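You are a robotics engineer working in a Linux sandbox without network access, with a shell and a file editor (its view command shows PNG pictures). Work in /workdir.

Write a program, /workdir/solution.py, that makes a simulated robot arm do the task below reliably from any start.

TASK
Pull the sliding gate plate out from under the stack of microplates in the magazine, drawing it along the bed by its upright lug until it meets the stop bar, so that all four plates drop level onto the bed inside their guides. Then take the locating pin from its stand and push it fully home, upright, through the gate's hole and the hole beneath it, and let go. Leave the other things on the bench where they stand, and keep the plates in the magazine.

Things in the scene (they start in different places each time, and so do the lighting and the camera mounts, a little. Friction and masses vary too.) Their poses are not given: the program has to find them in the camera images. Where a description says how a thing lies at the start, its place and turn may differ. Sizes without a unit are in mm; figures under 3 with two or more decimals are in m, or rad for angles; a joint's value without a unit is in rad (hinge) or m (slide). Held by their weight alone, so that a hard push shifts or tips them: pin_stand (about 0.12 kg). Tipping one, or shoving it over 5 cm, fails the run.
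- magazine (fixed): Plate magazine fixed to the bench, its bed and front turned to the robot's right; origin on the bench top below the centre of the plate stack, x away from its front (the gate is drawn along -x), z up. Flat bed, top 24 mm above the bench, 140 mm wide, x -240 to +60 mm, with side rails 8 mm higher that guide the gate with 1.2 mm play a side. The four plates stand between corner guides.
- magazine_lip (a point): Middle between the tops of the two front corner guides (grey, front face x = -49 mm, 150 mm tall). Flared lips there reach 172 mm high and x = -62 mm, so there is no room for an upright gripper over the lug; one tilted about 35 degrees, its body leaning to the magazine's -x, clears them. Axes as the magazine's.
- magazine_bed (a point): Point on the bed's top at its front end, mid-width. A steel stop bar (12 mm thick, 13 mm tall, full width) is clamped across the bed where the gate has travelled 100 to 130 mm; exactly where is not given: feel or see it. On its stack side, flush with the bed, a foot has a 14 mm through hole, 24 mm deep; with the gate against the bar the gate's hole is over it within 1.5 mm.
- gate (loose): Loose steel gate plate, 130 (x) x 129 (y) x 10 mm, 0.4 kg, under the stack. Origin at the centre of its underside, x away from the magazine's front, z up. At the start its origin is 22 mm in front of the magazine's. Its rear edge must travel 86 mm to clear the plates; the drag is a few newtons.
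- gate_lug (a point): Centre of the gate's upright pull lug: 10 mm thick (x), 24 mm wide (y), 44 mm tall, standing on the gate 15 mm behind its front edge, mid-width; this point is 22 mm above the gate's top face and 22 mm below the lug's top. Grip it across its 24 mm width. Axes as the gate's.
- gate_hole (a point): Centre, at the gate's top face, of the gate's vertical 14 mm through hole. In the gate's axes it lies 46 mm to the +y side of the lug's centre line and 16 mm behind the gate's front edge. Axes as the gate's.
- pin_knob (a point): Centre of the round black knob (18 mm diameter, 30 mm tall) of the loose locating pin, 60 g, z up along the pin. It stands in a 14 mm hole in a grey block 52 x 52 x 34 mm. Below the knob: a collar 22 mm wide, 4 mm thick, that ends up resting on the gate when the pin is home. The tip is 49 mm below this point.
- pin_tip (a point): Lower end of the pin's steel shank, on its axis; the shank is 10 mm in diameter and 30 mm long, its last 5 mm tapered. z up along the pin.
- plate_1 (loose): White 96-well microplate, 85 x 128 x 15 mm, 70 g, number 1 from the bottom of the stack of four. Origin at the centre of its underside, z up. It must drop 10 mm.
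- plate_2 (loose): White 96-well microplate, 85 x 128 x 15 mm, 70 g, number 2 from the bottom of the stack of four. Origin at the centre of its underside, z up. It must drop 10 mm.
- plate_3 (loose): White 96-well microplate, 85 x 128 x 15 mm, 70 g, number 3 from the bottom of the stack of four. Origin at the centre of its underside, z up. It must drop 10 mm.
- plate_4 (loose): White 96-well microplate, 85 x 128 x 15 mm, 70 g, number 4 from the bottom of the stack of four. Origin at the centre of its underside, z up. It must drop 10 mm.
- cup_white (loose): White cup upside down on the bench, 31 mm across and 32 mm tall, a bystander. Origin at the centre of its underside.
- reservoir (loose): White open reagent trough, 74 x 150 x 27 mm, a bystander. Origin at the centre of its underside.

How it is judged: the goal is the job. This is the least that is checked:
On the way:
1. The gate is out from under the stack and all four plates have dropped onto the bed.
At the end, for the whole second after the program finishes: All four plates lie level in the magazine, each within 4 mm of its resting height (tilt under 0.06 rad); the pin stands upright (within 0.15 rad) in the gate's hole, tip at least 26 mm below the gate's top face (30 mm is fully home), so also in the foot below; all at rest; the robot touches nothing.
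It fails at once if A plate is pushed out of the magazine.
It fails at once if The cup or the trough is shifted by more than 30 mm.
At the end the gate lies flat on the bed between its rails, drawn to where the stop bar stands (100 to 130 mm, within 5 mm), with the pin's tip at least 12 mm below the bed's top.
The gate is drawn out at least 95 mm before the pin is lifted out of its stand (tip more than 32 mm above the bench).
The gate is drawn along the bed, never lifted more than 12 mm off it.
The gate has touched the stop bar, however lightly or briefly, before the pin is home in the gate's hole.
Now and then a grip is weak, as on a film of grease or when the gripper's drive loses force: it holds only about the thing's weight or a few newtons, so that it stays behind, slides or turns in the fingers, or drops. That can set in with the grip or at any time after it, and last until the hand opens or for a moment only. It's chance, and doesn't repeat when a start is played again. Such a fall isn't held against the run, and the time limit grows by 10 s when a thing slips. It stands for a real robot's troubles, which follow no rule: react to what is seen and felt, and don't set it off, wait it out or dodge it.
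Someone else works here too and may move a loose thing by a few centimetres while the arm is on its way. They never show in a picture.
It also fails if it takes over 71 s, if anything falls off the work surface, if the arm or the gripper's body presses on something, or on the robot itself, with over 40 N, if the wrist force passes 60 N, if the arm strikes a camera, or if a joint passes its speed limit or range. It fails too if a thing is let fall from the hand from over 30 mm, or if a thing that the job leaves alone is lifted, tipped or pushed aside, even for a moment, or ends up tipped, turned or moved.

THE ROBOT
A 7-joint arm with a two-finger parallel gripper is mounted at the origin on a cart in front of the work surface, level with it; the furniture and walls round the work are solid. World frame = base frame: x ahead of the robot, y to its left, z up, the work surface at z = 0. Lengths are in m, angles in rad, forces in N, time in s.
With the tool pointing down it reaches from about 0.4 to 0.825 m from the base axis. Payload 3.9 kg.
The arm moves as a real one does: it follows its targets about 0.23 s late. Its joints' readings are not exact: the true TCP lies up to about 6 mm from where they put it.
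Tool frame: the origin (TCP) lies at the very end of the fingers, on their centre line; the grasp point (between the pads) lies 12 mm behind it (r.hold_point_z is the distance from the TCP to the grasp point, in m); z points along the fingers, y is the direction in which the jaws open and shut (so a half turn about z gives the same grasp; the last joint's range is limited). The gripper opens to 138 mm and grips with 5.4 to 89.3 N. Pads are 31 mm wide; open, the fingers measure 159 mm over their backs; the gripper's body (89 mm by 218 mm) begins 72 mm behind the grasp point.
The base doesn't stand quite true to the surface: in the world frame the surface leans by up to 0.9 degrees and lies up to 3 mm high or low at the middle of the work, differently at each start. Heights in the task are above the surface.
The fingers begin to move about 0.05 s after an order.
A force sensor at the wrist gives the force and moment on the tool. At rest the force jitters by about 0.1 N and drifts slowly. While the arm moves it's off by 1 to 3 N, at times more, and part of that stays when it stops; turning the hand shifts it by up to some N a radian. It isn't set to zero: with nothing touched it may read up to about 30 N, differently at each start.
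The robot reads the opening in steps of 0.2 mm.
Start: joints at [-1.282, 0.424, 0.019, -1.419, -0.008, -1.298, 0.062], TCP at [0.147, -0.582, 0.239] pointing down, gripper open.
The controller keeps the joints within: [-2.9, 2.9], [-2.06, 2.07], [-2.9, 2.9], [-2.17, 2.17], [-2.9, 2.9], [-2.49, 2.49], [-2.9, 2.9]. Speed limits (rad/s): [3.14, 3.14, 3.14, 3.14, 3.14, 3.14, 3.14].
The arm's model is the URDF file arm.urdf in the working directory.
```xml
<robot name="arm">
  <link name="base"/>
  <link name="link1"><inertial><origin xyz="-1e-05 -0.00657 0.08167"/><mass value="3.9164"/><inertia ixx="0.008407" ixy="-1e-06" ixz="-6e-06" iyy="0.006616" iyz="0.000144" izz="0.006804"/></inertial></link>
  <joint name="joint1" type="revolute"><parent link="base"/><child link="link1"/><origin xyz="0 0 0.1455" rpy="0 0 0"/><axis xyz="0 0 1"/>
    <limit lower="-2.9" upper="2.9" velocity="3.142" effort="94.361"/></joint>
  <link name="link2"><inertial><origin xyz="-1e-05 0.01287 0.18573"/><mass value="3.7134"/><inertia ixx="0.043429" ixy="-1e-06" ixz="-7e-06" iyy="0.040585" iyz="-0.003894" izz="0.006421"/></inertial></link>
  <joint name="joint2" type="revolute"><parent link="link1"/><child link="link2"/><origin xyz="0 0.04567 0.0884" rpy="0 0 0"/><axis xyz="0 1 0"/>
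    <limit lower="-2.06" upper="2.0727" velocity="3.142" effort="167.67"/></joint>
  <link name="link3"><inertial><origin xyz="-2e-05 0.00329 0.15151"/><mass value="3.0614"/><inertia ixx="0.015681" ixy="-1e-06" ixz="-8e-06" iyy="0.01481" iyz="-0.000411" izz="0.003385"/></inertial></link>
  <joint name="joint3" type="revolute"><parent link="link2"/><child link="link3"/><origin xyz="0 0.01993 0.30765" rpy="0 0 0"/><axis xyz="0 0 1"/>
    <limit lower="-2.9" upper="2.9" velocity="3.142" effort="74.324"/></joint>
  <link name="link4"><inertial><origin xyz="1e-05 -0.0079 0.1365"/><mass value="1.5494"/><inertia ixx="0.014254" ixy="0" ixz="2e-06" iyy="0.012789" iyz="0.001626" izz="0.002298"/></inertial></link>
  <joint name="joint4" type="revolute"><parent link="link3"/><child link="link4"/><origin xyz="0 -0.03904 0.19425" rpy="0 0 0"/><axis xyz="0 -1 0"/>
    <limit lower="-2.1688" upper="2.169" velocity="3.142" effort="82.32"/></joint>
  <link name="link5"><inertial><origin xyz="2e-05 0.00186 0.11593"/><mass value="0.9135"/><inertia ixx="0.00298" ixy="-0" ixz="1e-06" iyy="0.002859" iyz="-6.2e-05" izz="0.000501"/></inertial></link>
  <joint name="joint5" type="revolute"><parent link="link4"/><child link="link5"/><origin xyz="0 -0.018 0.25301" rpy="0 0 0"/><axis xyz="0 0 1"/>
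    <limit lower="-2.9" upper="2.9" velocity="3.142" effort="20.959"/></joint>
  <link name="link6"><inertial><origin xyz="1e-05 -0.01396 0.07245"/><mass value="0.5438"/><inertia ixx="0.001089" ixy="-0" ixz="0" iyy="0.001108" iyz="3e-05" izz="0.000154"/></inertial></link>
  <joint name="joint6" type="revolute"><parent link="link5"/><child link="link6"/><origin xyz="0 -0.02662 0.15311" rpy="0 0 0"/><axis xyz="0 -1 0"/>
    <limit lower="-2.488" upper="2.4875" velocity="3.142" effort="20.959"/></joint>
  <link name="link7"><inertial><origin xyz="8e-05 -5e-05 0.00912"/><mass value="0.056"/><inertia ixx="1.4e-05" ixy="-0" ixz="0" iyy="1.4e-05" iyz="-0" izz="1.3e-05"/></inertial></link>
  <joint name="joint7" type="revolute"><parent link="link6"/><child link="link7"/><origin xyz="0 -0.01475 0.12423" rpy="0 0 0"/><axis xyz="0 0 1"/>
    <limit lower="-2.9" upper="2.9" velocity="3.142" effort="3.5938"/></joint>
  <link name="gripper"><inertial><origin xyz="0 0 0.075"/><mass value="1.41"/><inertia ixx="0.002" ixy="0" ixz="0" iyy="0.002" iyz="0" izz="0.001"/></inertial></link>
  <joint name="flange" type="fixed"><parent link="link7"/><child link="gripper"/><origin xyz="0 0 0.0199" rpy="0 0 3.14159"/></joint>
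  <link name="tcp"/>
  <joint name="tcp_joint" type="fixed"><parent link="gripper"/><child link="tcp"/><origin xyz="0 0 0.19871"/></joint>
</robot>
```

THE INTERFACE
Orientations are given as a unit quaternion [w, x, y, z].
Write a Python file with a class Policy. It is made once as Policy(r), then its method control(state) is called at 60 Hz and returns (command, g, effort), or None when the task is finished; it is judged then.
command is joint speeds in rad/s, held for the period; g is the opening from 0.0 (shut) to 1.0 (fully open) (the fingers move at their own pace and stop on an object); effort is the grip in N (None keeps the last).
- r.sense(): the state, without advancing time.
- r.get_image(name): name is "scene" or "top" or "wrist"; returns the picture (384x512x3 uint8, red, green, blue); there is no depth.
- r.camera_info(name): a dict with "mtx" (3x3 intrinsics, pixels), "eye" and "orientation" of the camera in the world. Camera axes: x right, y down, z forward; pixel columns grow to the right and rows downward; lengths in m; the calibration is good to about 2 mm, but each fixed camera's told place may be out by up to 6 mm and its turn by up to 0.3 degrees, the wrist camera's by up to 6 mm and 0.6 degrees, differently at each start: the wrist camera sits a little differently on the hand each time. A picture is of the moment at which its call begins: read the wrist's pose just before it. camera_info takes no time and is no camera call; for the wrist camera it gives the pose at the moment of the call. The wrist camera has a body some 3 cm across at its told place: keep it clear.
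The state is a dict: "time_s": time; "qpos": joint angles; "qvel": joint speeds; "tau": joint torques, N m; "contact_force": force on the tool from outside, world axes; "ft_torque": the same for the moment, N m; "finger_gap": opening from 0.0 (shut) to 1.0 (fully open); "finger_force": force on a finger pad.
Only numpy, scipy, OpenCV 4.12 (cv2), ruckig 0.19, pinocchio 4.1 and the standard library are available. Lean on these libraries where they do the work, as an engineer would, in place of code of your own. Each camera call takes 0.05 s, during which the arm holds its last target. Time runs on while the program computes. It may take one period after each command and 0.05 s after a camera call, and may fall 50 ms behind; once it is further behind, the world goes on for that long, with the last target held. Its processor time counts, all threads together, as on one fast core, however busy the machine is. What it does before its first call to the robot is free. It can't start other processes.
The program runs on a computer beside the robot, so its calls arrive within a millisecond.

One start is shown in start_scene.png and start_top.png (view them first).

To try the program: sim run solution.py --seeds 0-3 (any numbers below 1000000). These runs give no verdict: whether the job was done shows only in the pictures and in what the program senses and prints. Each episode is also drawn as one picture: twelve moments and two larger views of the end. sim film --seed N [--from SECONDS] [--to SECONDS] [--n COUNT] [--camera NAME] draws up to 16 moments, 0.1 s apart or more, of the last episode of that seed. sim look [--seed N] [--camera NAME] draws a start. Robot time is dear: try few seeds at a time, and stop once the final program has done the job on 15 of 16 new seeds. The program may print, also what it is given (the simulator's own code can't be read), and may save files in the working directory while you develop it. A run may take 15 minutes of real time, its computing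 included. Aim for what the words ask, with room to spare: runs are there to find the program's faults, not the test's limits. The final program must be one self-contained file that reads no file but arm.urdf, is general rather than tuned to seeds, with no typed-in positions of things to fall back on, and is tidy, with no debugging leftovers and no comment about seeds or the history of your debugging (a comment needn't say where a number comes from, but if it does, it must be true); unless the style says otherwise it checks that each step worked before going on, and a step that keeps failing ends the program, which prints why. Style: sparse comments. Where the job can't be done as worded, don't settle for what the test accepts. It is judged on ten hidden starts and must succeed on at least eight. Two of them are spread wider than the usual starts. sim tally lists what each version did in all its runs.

```bash
cd /workdir; ls -la; sim --help; cat arm.urdf | head -5; nproc; python3 -c "import cv2,pinocchio,ruckig;print('ok')"
```

View /workdir/start_scene.png

View /workdir/start_top.png

```text
total 496
drwxr-xr-x  3 agent agent   4096 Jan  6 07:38 .
drwxr-xr-x 23 root  root    4096 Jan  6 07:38 ..
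-rw-r--r--  1 agent agent   3475 Jan  1  1970 arm.urdf
drwxr-xr-x  2 agent agent   4096 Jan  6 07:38 pics
-rw-r--r--  1 agent agent 230316 Jan  1  1970 start_scene.png
-rw-r--r--  1 agent agent 256434 Jan  1  1970 start_top.png
usage: sim [-h] {run,look,film,tally} ...

positional arguments:
  {run,look,film,tally}

options:
  -h, --help            show this help message and exit
<robot name="arm">
  <link name="base"/>
  <link name="link1"><inertial><origin xyz="-1e-05 -0.00657 0.08167"/><mass value="3.9164"/><inertia ixx="0.008407" ixy="-1e-06" ixz="-6e-06" iyy="0.006616" iyz="0.000144" izz="0.006804"/></inertial></link>
  <joint name="joint1" type="revolute"><parent link="base"/><child link="link1"/><origin xyz="0 0 0.1455" rpy="0 0 0"/><axis xyz="0 0 1"/>
    <limit lower="-2.9" upper="2.9" velocity="3.142" effort="94.361"/></joint>
4
ok
```

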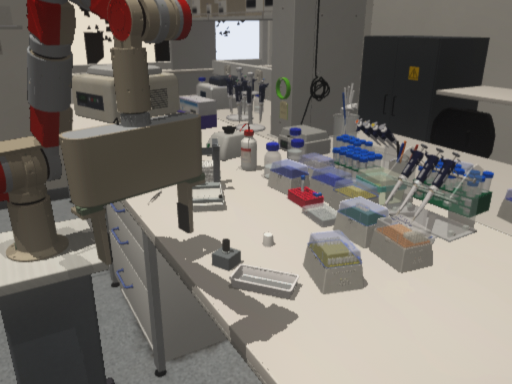

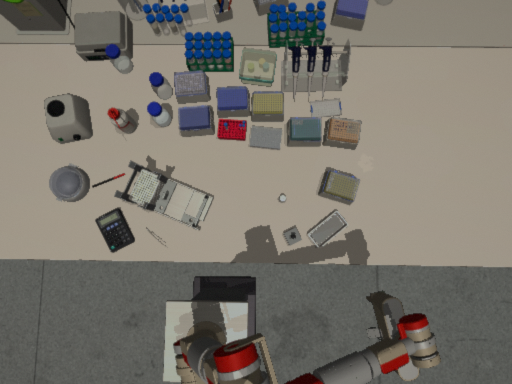

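```bash
cd /workdir; for c in run look film tally; do sim $c --help; done; ls pics; for s in 1 2 3; do sim look --seed $s --camera top; done; sim look --seed 1 --camera wrist; sim look --seed 1; ls pics
```

```text
usage: sim run [-h] [--seeds SEEDS] [--film] program

positional arguments:
  program

options:
  -h, --help     show this help message and exit
  --seeds SEEDS
  --film
usage: sim look [-h] [--seed SEED] [--camera CAMERA]

options:
  -h, --help       show this help message and exit
  --seed SEED
  --camera CAMERA
usage: sim film [-h] [--seed SEED] [--from START] [--to STOP] [--n N]
                [--camera CAMERA]

options:
  -h, --help       show this help message and exit
  --seed SEED
  --from START
  --to STOP
  --n N
  --camera CAMERA
usage: sim tally [-h] [program]

positional arguments:
  program

options:
  -h, --help  show this help message and exit
picture: /workdir/pics/look_1.png
picture: /workdir/pics/look_2.png
picture: /workdir/pics/look_3.png
picture: /workdir/pics/look_4.png
picture: /workdir/pics/look_5.png
look_1.png
look_2.png
look_3.png
look_4.png
look_5.png
```

```bash
cd /workdir; for s in 4 5 6 7 8 9; do sim look --seed $s --camera top; done; python3 -c "
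import cv2,numpy as np
I=[cv2.imread(f'pics/look_{i}.png') for i in range(1,12)]
print([i.shape for i in I])
T=[I[i] for i in (0,1,2,5,6,7,8,9,10)]
cv2.imwrite('m.png',np.vstack([np.hstack(T[i:i+3]) for i in (0,3,6)]))
cv2.imwrite('m2.png',np.hstack(I[3:5]))
"
```

View /workdir/m.png

View /workdir/m2.png

```text
picture: /workdir/pics/look_6.png
picture: /workdir/pics/look_7.png
picture: /workdir/pics/look_8.png
picture: /workdir/pics/look_9.png
picture: /workdir/pics/look_10.png
picture: /workdir/pics/look_11.png
[(384, 512, 3), (384, 512, 3), (384, 512, 3), (384, 512, 3), (384, 512, 3), (384, 512, 3), (384, 512, 3), (384, 512, 3), (384, 512, 3), (384, 512, 3), (384, 512, 3)]
```

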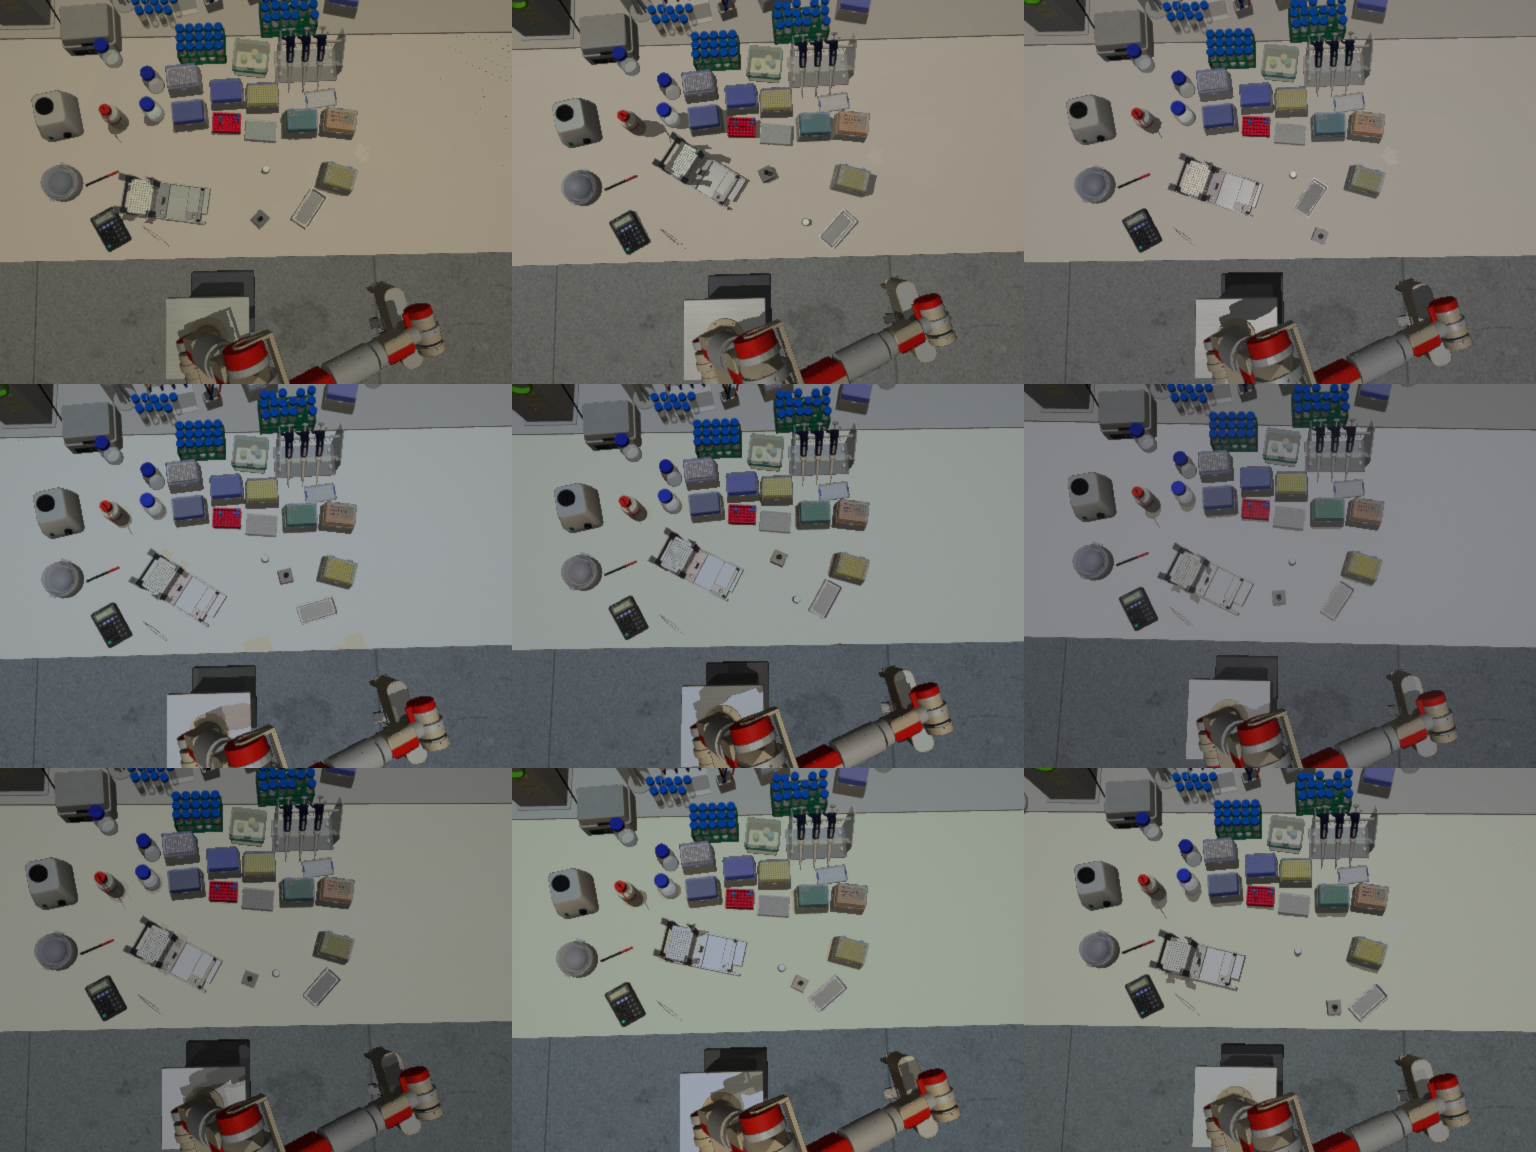

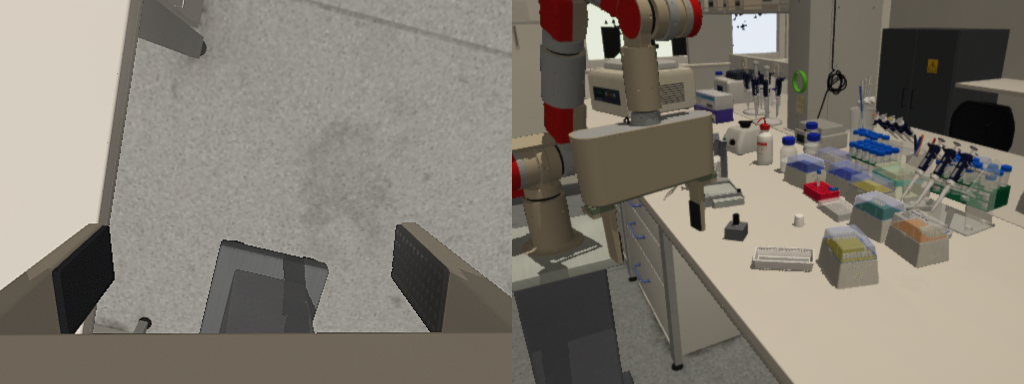

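```bash
cd /workdir; mkdir -p dev; cat > dev/p0.py <<'E'
import numpy as np, pickle, time, os
class Policy:
    def __init__(s,r):
        s.r=r
    def control(s,st):
        r=s.r
        d={'st':st}
        for c in('top','scene','wrist'):
            d[c+'_i']=r.camera_info(c); d[c]=r.get_image(c)
        print(st,{k:v for k,v in d.items() if k.endswith('_i')},r.hold_point_z,[a for a in dir(r) if not a.startswith('_')],os.getcwd())
        n=len([f for f in os.listdir('/workdir/dev') if f.startswith('s0_')])
        pickle.dump(d,open(f'/workdir/dev/s0_{time.time():.3f}.pkl','wb'))
        return None
E
sim run dev/p0.py --seeds 1-1; ls dev pics
```

```text
seed 1: ran (1.45 s)
  peaks (forces smoothed over 0.04 s; joint_speed as a share of its limit): {'wrist_N': 2.69, 'joint_speed': 0.01}
  printed:
    {'time_s': 0.0, 'qpos': array([-1.28713885,  0.43333364,  0.02574958, -1.4275622 , -0.00379525,
           -1.29455962,  0.05953784]), 'qvel': array([-9.58370580e-03, -3.10611921e-02, -4.87571475e-03,  3.43218912e-02,
           -1.24479103e-02, -1.21210418e-02, -6.30674054e-07]), 'tau': array([-1.30803006e-01, -2.79923072e+01, -1.25989689e+00,  1.21079473e+01,
           -7.41255184e-01, -1.98315633e-01,  1.70221171e-02]), 'contact_force': array([ 0.72626887, -4.93560715, -2.19922458]), 'ft_torque': array([ 0.01349392, -0.01310117,  0.01814579]), 'finger_force': 0.0, 'finger_gap': 1.0003924989097253} {'top_i': {'mtx': array([[360.0773565 ,   0.        , 257.53039848],
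           [  0.        , 360.0773565 , 195.59353974],
           [  0.        ,   0.        ,   1.        ]]), 'eye': array([ 0.43300568, -0.18396688,  1.41531373]), 'orientation': array([ 0.02311068, -0.69991022,  0.71331198, -0.02788539])}, 'scene_i': {'mtx': array([[443.98520506,   0.        , 255.52471673],
           [  0.        , 443.98520506, 189.94179946],
           [  0.        ,   0.        ,   1.        ]]), 'eye': array([-0.00870367, -1.22677624,  0.57207033]), 'orientation': array([-0.54726514,  0.79784902, -0.21228466,  0.13737914])}, 'wrist_i': {'mtx': array([[388.63182398,   0.        , 256.30274608],
           [  0.        , 388.63182398, 188.81152219],
           [  0.        ,   0.        ,   1.        ]]), 'eye': array([ 0.16736528, -0.65477388,  0.40513172]), 'orientation': array([-0.01363797, -0.12320141,  0.98281669,  0.13677272])}} 0.0115 ['PlanningError', 'camera_info', 'get_image', 'hold_point_z', 'sense'] /workdir
1 run
dev:
p0.py
s0_1799221223.377.pkl

pics:
look_1.png
look_10.png
look_11.png
look_2.png
look_3.png
look_4.png
look_5.png
look_6.png
look_7.png
look_8.png
look_9.png
```

```bash
cd /workdir; cat > dev/k.py <<'E'
import numpy as np, pickle, glob, pinocchio as pin, cv2
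from scipy.spatial.transform import Rotation as Ro
np.set_printoptions(precision=4,suppress=True,linewidth=150)
m=pin.buildModelFromUrdf('/workdir/arm.urdf'); D=m.createData(); F=m.getFrameId('tcp')
def fk(q):
    pin.framesForwardKinematics(m,D,q); return D.oMf[F].homogeneous.copy()
def cam(i):
    T=np.eye(4);T[:3,:3]=Ro.from_quat(np.roll(i['orientation'],-1)).as_matrix();T[:3,3]=i['eye'];return T
E
cd dev; python3 -c "
from k import *
d=pickle.load(open(glob.glob('s0_*')[0],'rb'))
T=fk(d['st']['qpos']);print(T);print(np.linalg.inv(T)@cam(d['wrist_i']));print(cam(d['top_i']))
C=cam(d['top_i']);K=d['top_i']['mtx']
def bp(u,v,z):
    r=C[:3,:3]@np.linalg.solve(K,[u,v,1]);return C[:3,3]+r*(z-C[2,3])/r[2]
for n,p in dict(stack=(140,195,.09),front=(207,204,.024),pin=(260,218,.06),cup=(265,170,.03),calc=(110,230,.02),bottle=(152,108,.1),edge=(250,257,0),tipbox=(337,178,.06),wash=(112,115,.1)).items(): print(n,bp(*p))
cv2.imwrite('../m.png',cv2.resize(d['top'][120:270,90:370,::-1],None,fx=5,fy=5,interpolation=cv2.INTER_CUBIC))
"
```

View /workdir/m.png

```text
[[ 0.2461 -0.9692  0.0027  0.1479]
 [-0.9691 -0.246   0.0153 -0.5791]
 [-0.0141 -0.0063 -0.9999  0.2296]
 [ 0.      0.      0.      1.    ]]
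[[-0.0001 -0.966  -0.2586  0.0756]
 [ 1.      0.     -0.0006 -0.0014]
 [ 0.0006 -0.2586  0.966  -0.1766]
 [ 0.      0.      0.      1.    ]]
[[-0.0192 -0.9972  0.072   0.433 ]
 [-0.9998  0.0187 -0.0074 -0.184 ]
 [ 0.0061 -0.0721 -0.9974  1.4153]
 [ 0.      0.      0.      1.    ]]
stack [0.539 0.239 0.09 ]
front [0.5045 0.0015 0.024 ]
pin [ 0.4463 -0.2017  0.06  ]
cup [ 0.632  -0.2252  0.03  ]
calc [0.4116 0.3759 0.02  ]
bottle [0.8621 0.1926 0.1   ]
edge [ 0.2961 -0.1606  0.    ]
tipbox [ 0.5921 -0.4967  0.06  ]
wash [0.8381 0.3408 0.1   ]
```

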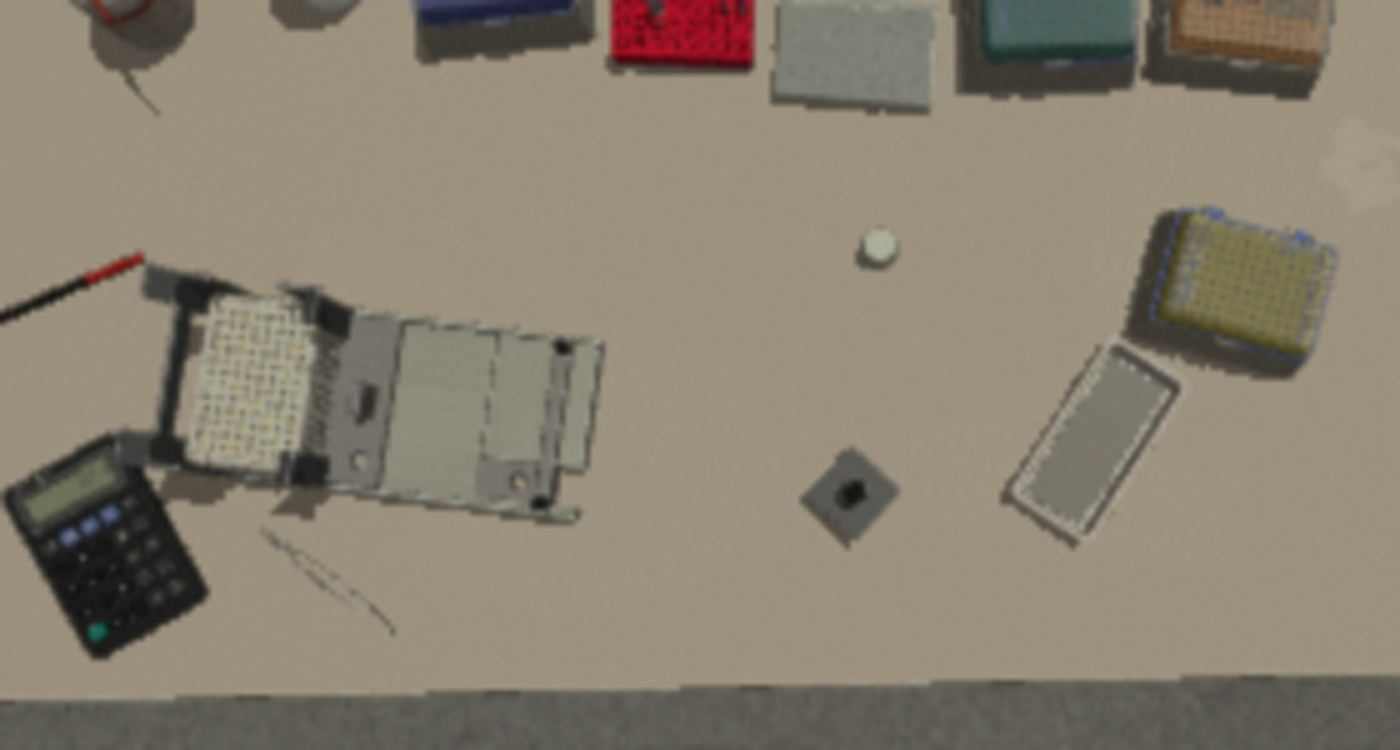

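```bash
cd /workdir; cat > dev/p1.py <<'E'
import numpy as np, pickle, time, pinocchio as pin
from ruckig import Ruckig, InputParameter, Trajectory
from scipy.spatial.transform import Rotation as Ro
DT=1/60
m=pin.buildModelFromUrdf('arm.urdf'); D=m.createData(); F=m.getFrameId('tcp')
def fk(q):
    pin.framesForwardKinematics(m,D,q); return D.oMf[F].homogeneous.copy()
def ik(T,q):
    q=q.copy()
    for i in range(100):
        C=fk(q); e=np.r_[T[:3,3]-C[:3,3],pin.log3(T[:3,:3]@C[:3,:3].T)]
        J=pin.computeFrameJacobian(m,D,q,F,pin.LOCAL_WORLD_ALIGNED)
        Ji=J.T@np.linalg.inv(J@J.T+1e-5*np.eye(6)); n=np.zeros(7); n[2]=-.2*q[2]
        d=Ji@e+n-Ji@J@n; q+=d/max(1,abs(d).max()/.2)
    return q
def pose(p,yaw,tilt):
    T=np.eye(4);T[:3,3]=p;T[:3,:3]=(Ro.from_euler('z',yaw)*Ro.from_euler('y',-tilt)*Ro.from_euler('x',np.pi)).as_matrix();return T
class Policy:
    def __init__(s,r):
        s.r=r; s.gen=s.run(); s.g=1.; s.log=[]; s.shots=[]
    def control(s,st):
        s.st=st
        if not s.log: s.q=st['qpos'].copy()
        s.log.append((st,s.q.copy()))
        q=next(s.gen,None)
        if q is None:
            pickle.dump((s.log,s.shots),open('/workdir/dev/p1.pkl','wb'));return None
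        v=(q-s.q)/DT; s.q=q.copy(); return v,s.g,30.
    def wait(s,t):
        for _ in range(int(t/DT)): yield s.q
    def movej(s,q):
        i=InputParameter(7);i.current_position=s.q;i.target_position=q;i.max_velocity=[1.5]*7;i.max_acceleration=[3.]*7;i.max_jerk=[15.]*7
        tr=Trajectory(7);Ruckig(7).calculate(i,tr)
        for t in np.arange(DT,tr.duration+DT,DT): yield np.array(tr.at_time(min(t,tr.duration))[0])
    def shot(s,c='wrist'):
        st=s.r.sense();i=s.r.camera_info(c);s.shots.append((c,st,i,s.r.get_image(c)))
    def run(s):
        yield from s.wait(.5)
        for g in(1,.6,.3,.13,0,1):
            s.g=g; yield from s.wait(.8); s.shot()
        a=np.radians(83); ex=np.array([np.cos(a),np.sin(a),0]);ey=np.array([-np.sin(a),np.cos(a),0]);o=np.array([.539,.239,0]);z=np.array([0,0,1.])
        for T in [pose([.45,-.2,.26],0,0),pose(o-.14*ex+.3*z,0,0),pose(o-.17*ex+.22*z,a,.3),pose(o-.12*ex+.13*z,a,.61),pose(o-.19*ex+.046*ey+.12*z,a,0),pose(o-.19*ex+.2*z,0,0),pose(o-.17*ex+.2*z,a-np.pi,-.2),pose(o-.14*ex+.13*z,a-np.pi,-.61),pose([.45,-.2,.2],0,0),pose([.446,-.2,.11],0,0)]:
            q=ik(T,s.q);print(q.round(2))
            yield from s.movej(q);yield from s.wait(.8);s.shot();s.shot('scene')
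E
sim run dev/p1.py --seeds 1-1; cd dev; python3 -c "
from k import *
log,sh=pickle.load(open('p1.pkl','rb'))
W=[s for s in sh if s[0]=='wrist']
for c,st,i,im in W: print(st['finger_gap'],(np.linalg.inv(fk(st['qpos']))@cam(i))[:3,3],st['contact_force'])
I=[s[3][...,::-1] for s in W]
cv2.imwrite('../m.png',np.vstack([np.hstack(I[i:i+3]) for i in (6,9,12)]))
cv2.imwrite('../m2.png',np.vstack([np.hstack(I[0:3]),np.hstack([I[3],I[4],I[15]])]))
for st,q in log[::12]: print('%.2f'%st['time_s'],(fk(q)-fk(st['qpos']))[:3,3]*1e3,st['contact_force'],st['finger_gap'])
" | head -110
```

View /workdir/m.png

View /workdir/m2.png

```text
seed 1: ran (29.43 s)
  peaks (forces smoothed over 0.04 s; joint_speed as a share of its limit): {'wrist_N': 5.77, 'joint_speed': 0.49}
  printed:
    [-0.35  0.21  0.   -1.67 -0.   -1.27 -0.35]
    [ 0.25  0.26  0.   -1.49 -0.   -1.38  0.25]
    [ 0.    0.28  0.   -1.69  0.33 -1.16 -1.58]
    [-0.11  0.43  0.   -1.83  0.74 -1.02 -2.  ]
    [ 0.19  0.31 -0.   -1.92  0.   -0.91 -1.26]
    [ 0.16  0.3  -0.   -1.7   0.   -1.14  0.16]
    [ 0.07  0.29 -0.   -1.71  0.22 -1.11  1.67]
    [-0.14  0.43  0.   -1.83  0.73 -1.04  1.12]
    [-0.35  0.25  0.   -1.77 -0.   -1.12 -0.35]
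    [-0.35  0.35 -0.   -1.9   0.   -0.9  -0.35]
seed 1 drawn, picture: /workdir/pics/film_2_1.png
1 run
1.0003924989097253 [ 0.0758 -0.0012 -0.1781] [ 0.8106 -4.9888 -2.7054]
0.6005306003779619 [ 0.0758 -0.0012 -0.1781] [ 0.8009 -4.899  -3.2712]
0.29952754760866407 [ 0.0758 -0.0012 -0.1781] [ 0.5196 -4.7561 -3.353 ]
0.12984445413577556 [ 0.0758 -0.0012 -0.1781] [ 0.8938 -4.5096 -3.5908]
0.002951010321267626 [ 0.0758 -0.0012 -0.1781] [ 0.5403 -4.745  -3.6438]
0.9989169937490914 [ 0.0758 -0.0012 -0.1781] [ 0.6915 -4.6653 -3.5016]
1.0003924989097253 [ 0.0758 -0.0012 -0.1781] [ 1.7049 -2.0198 -3.1441]
1.0003924989097253 [ 0.0758 -0.0012 -0.1781] [ 1.8565 -1.7024 -3.3412]
1.0003924989097253 [ 0.0758 -0.0012 -0.1781] [-1.4288 -0.7153 -2.3164]
1.0003924989097253 [ 0.0758 -0.0012 -0.1781] [-1.968  -1.4447 -2.7325]
1.0003924989097253 [ 0.0758 -0.0012 -0.1781] [-1.4934  0.1935 -3.3215]
1.0003924989097253 [ 0.0758 -0.0012 -0.1781] [ 1.7124 -1.9912 -3.4374]
1.0003924989097253 [ 0.0758 -0.0012 -0.1781] [ 0.0626 -5.5513 -3.8497]
1.0003924989097253 [ 0.0758 -0.0012 -0.1781] [ 0.5789 -6.532  -5.4577]
1.0003924989097253 [ 0.0758 -0.0012 -0.1781] [ 2.0682 -1.8335 -3.4942]
1.0003924989097253 [ 0.0758 -0.0012 -0.1781] [ 2.0293 -1.5447 -3.1033]
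0.00 [0. 0. 0.] [ 0.7263 -4.9356 -2.1992] 1.0003924989097253
0.20 [0.1646 0.0425 0.4399] [ 0.7127 -5.8571 -3.3732] 1.0003924989097253
0.40 [ 0.1259 -0.5704  0.8496] [ 1.1265 -4.4545 -4.5088] 1.0003924989097253
0.60 [-0.0336 -0.0081  0.1185] [ 1.0877 -5.0388 -2.3642] 1.0003924989097253
0.80 [ 0.0899 -0.3296  0.7745] [ 0.726  -4.6122 -4.3214] 1.0003924989097253
1.00 [ 0.0466 -0.1006  0.3981] [ 0.7425 -4.889  -2.7149] 1.0003924989097253
1.20 [ 0.0091 -0.1638  0.481 ] [ 0.8737 -4.6949 -3.4181] 1.0003924989097253
1.45 [ 0.0373 -0.0885  0.3908] [ 0.9281 -4.8911 -3.069 ] 0.9576028492513446
1.65 [ 0.0182 -0.1875  0.5642] [ 0.9492 -4.6002 -3.4302] 0.631516208751272
1.85 [ 0.043  -0.135   0.4623] [ 0.9186 -4.8051 -2.9494] 0.6005306003779619
2.05 [ 0.0526 -0.1621  0.5156] [ 0.9323 -4.6689 -3.1656] 0.6005306003779619
2.30 [ 0.0393 -0.1407  0.4752] [ 1.1169 -4.8013 -3.421 ] 0.5577409507195813
2.50 [ 0.0472 -0.1631  0.5149] [ 0.8502 -4.8363 -3.514 ] 0.30985608373310075
2.70 [ 0.0299 -0.1433  0.4755] [ 0.7734 -4.7152 -3.3731] 0.29952754760866407
2.90 [ 0.0456 -0.1602  0.5116] [ 0.7932 -4.7763 -3.7495] 0.29952754760866407
3.15 [ 0.0342 -0.1567  0.5018] [ 0.9193 -4.7476 -3.4344] 0.25673789795028346
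3.35 [ 0.0421 -0.1491  0.4961] [ 0.7321 -5.085  -3.3398] 0.13279546445704318
3.55 [ 0.0394 -0.1456  0.4994] [ 0.9869 -4.537  -3.4257] 0.12984445413577556
3.75 [ 0.0311 -0.1595  0.5011] [ 1.082  -4.6594 -3.6313] 0.12984445413577556
4.00 [ 0.045  -0.1574  0.4972] [ 0.8376 -4.5064 -3.562 ] 0.08705480447739497
4.20 [ 0.0323 -0.1414  0.4859] [ 0.793  -4.7007 -3.5992] 0.002951010321267626
4.40 [ 0.0375 -0.1501  0.4943] [ 0.7496 -4.725  -3.4874] 0.002951010321267626
4.60 [ 0.045  -0.1491  0.4933] [ 0.9348 -4.6527 -3.7576] 0.002951010321267626
4.85 [ 0.0396 -0.1557  0.4964] [ 0.9366 -4.559  -3.6745] 0.0457406599796482
5.05 [ 0.0417 -0.1571  0.497 ] [ 0.7145 -4.654  -3.5363] 0.4116659398168338
5.25 [ 0.0325 -0.1501  0.4928] [ 0.6523 -4.7265 -3.6884] 0.8071013228666957
5.45 [ 0.0391 -0.1519  0.493 ] [ 0.6563 -4.7621 -3.6213] 0.9959659834278238
5.70 [0.6638 0.7678 1.0587] [ 0.842  -4.692  -3.5774] 1.0003924989097253
5.90 [26.3196 23.8353  4.8601] [-0.1553 -6.2025 -4.2856] 1.0003924989097253
6.10 [88.3234 59.3403  0.3294] [-2.5297 -5.3405 -2.9229] 1.0003924989097253
6.30 [113.6592 107.4374  -0.3325] [ 1.6839 -5.9778 -4.3447] 1.0003924989097253
6.50 [ 78.7135 127.6828  -1.1258] [ 2.4151 -6.0559 -4.4836] 1.0003924989097253
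6.70 [22.7162 88.42   -2.1094] [ 0.2351 -5.5525 -2.4912] 1.0003924989097253
6.90 [-3.3707 31.6039 -4.1539] [ 2.7703 -0.3363 -3.9831] 1.0003924989097253
7.10 [-2.318   5.7762 -6.6857] [ 1.8079 -1.0214 -3.122 ] 1.0003924989097253
7.30 [-1.0887  3.2566 -7.4443] [ 1.5556 -1.8914 -3.698 ] 1.0003924989097253
7.50 [-0.7692  3.2806 -7.7286] [ 1.5703 -1.6374 -3.1872] 1.0003924989097253
7.70 [-0.8306  3.1543 -7.8561] [ 1.8005 -1.8836 -3.3705] 1.0003924989097253
8.00 [ 1.9722  6.1605 -7.1815] [ 1.7445 -1.6623 -3.0521] 1.0003924989097253
8.20 [27.6124 43.5981  0.9127] [ 1.0856 -2.3938 -5.1832] 1.0003924989097253
8.40 [33.527  99.3728  1.8581] [ 2.4244 -4.0436 -2.8306] 1.0003924989097253
8.60 [ 15.5179 119.9654   2.2479] [ 1.3839 -0.8517 -4.47  ] 1.0003924989097253
8.80 [ 0.0205 70.0045  2.2408] [ 2.0511  5.3683 -3.7962] 1.0003924989097253
9.00 [-0.1978 21.7998 -4.8416] [ 1.6904  0.0116 -3.5054] 1.0003924989097253
9.20 [ 0.4437  5.5585 -7.6684] [ 2.0021 -1.6018 -2.8807] 1.0003924989097253
9.40 [-0.9595  2.676  -8.1039] [ 1.6402 -1.4742 -3.6487] 1.0003924989097253
9.60 [-1.4972  2.3721 -8.2249] [ 1.8463 -1.5669 -3.2757] 1.0003924989097253
9.90 [-1.6697  2.0656 -8.3564] [ 1.594  -1.7526 -3.2743] 1.0003924989097253
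10.10 [ -2.34    -0.6484 -15.4671] [ 1.4804 -1.1922 -3.492 ] 1.0003924989097253
10.30 [ -5.9578  -2.2851 -22.3432] [ 2.8902 -1.8309 -3.0771] 1.0003924989097253
10.50 [ -5.2783  -1.8159 -22.3464] [ 2.1665 -1.5181 -3.4832] 1.0003924989097253
10.70 [ -5.306   -1.7412 -21.8606] [ 1.2394 -1.3653 -2.5456] 1.0003924989097253
10.90 [ -5.244   -1.7661 -21.1913] [ 0.8923 -0.352  -2.3548] 1.0003924989097253
11.10 [ -5.1501  -1.8601 -20.5084] [-0.0742 -0.6252 -2.547 ] 1.0003924989097253
11.30 [ -5.0257  -2.     -19.8413] [-0.8259  0.3746 -2.6425] 1.0003924989097253
11.50 [ -4.8938  -2.2092 -19.2179] [-1.2242 -0.6202 -3.0627] 1.0003924989097253
11.70 [ -5.0486  -2.5622 -18.4929] [-1.8251 -0.5105 -3.3421] 1.0003924989097253
11.90 [ -5.3675   4.2968 -12.6826] [-1.4847 -0.2978 -2.1865] 1.0003924989097253
12.10 [-3.988   7.986  -9.1123] [-1.3802 -1.1259 -3.1616] 1.0003924989097253
12.30 [-2.8218  1.9325 -8.0652] [-1.3447 -0.6632 -2.2657] 1.0003924989097253
12.50 [-2.2831 -1.4022 -7.7482] [-1.6187 -0.4156 -2.4665] 1.0003924989097253
12.80 [-2.5002  0.2732 -8.8254] [-1.5699 -0.6774 -2.5579] 1.0003924989097253
13.00 [ -4.718    4.3492 -29.1609] [-1.6171 -1.5713 -1.2293] 1.0003924989097253
13.20 [ -1.1713  24.9605 -30.9882] [-1.7508 -1.2901 -1.6381] 1.0003924989097253
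13.40 [  1.0205  26.9207 -26.9728] [-1.5767 -1.9175 -2.7247] 1.0003924989097253
13.60 [ -3.7119   6.9388 -28.4473] [-1.6989 -1.6854 -2.5315] 1.0003924989097253
13.80 [ -4.9454   4.1082 -12.4881] [-1.4954 -2.061  -3.0741] 1.0003924989097253
14.00 [-5.3414  7.6763 -7.6266] [-1.235  -2.7136 -2.8476] 1.0003924989097253
14.20 [-4.3816  3.8763 -6.9537] [-1.3945 -1.4822 -1.982 ] 1.0003924989097253
14.40 [-3.5716  1.0672 -6.654 ] [-1.8519 -1.6642 -2.2696] 1.0003924989097253
14.70 [-4.3734  1.0406 -6.4766] [-1.4789 -1.6675 -2.4125] 1.0003924989097253
14.90 [-17.3584   8.7778  -6.9916] [-0.8973 -1.9372 -2.2395] 1.0003924989097253
15.10 [-27.0374  -6.802  -14.0682] [-1.6617 -2.5543 -1.8954] 1.0003924989097253
15.30 [-17.9086 -38.1313 -10.8645] [-2.0092 -0.2811 -3.4193] 1.0003924989097253
15.50 [ -4.0066 -29.6462   0.0874] [-1.1743 -0.6472 -3.3003] 1.0003924989097253
15.70 [-1.3982 -4.4553  3.4176] [-1.7744 -1.3992 -3.9847] 1.0003924989097253
15.90 [-2.0965 -4.3758 -1.9259] [-1.322  -0.3815 -4.0332] 1.0003924989097253
16.10 [-2.101  -0.0311 -5.4144] [-1.4685 -0.6295 -3.4251] 1.0003924989097253
16.30 [-3.5369  0.9636 -6.6916] [-1.5906  0.3129 -3.5045] 1.0003924989097253
16.50 [-4.206   1.0163 -7.072 ] [-1.5966 -0.1543 -3.4898] 1.0003924989097253
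16.80 [-4.0837  0.5198 -6.6075] [-1.7227 -0.075  -3.5039] 1.0003924989097253
17.00 [3.0533 0.2363 2.1835] [-1.0285  0.109  -3.0582] 1.0003924989097253
17.20 [ 5.9153 -0.2513  5.6741] [-1.2761  0.2845 -4.0924] 1.0003924989097253
17.40 [ 6.3068 -0.3948  6.6703] [-0.982  -0.6627 -4.1551] 1.0003924989097253
17.60 [ 6.2065 -0.4734  7.0563] [-0.6631  0.061  -3.2412] 1.0003924989097253
17.80 [ 6.0206 -0.5552  7.3115] [ 0.3804 -0.3544 -3.7002] 1.0003924989097253
18.00 [ 5.8106 -0.6517  7.5317] [ 1.1733 -0.6705 -3.2839] 1.0003924989097253
18.20 [ 5.5829 -0.7266  7.6847] [ 2.0929 -1.1391 -3.1196] 1.0003924989097253
18.40 [ 2.3445 -0.6715  0.8855] [ 2.5332 -1.7864 -3.3946] 1.0003924989097253
18.60 [-0.9361  0.309  -5.0354] [ 1.5855 -1.4957 -3.3631] 1.0003924989097253
18.80 [-2.4596  0.9639 -7.1159] [ 1.9084 -1.7239 -3.5958] 1.0003924989097253
19.00 [-2.9816  1.2286 -7.7315] [ 1.8313 -1.7764 -3.5559] 1.0003924989097253
19.30 [-3.1754  1.5607 -7.9679] [ 1.858  -1.9778 -3.6143] 1.0003924989097253
19.50 [-3.3416  2.667  -8.5055] [ 1.7631 -1.5958 -3.2214] 1.0003924989097253
```

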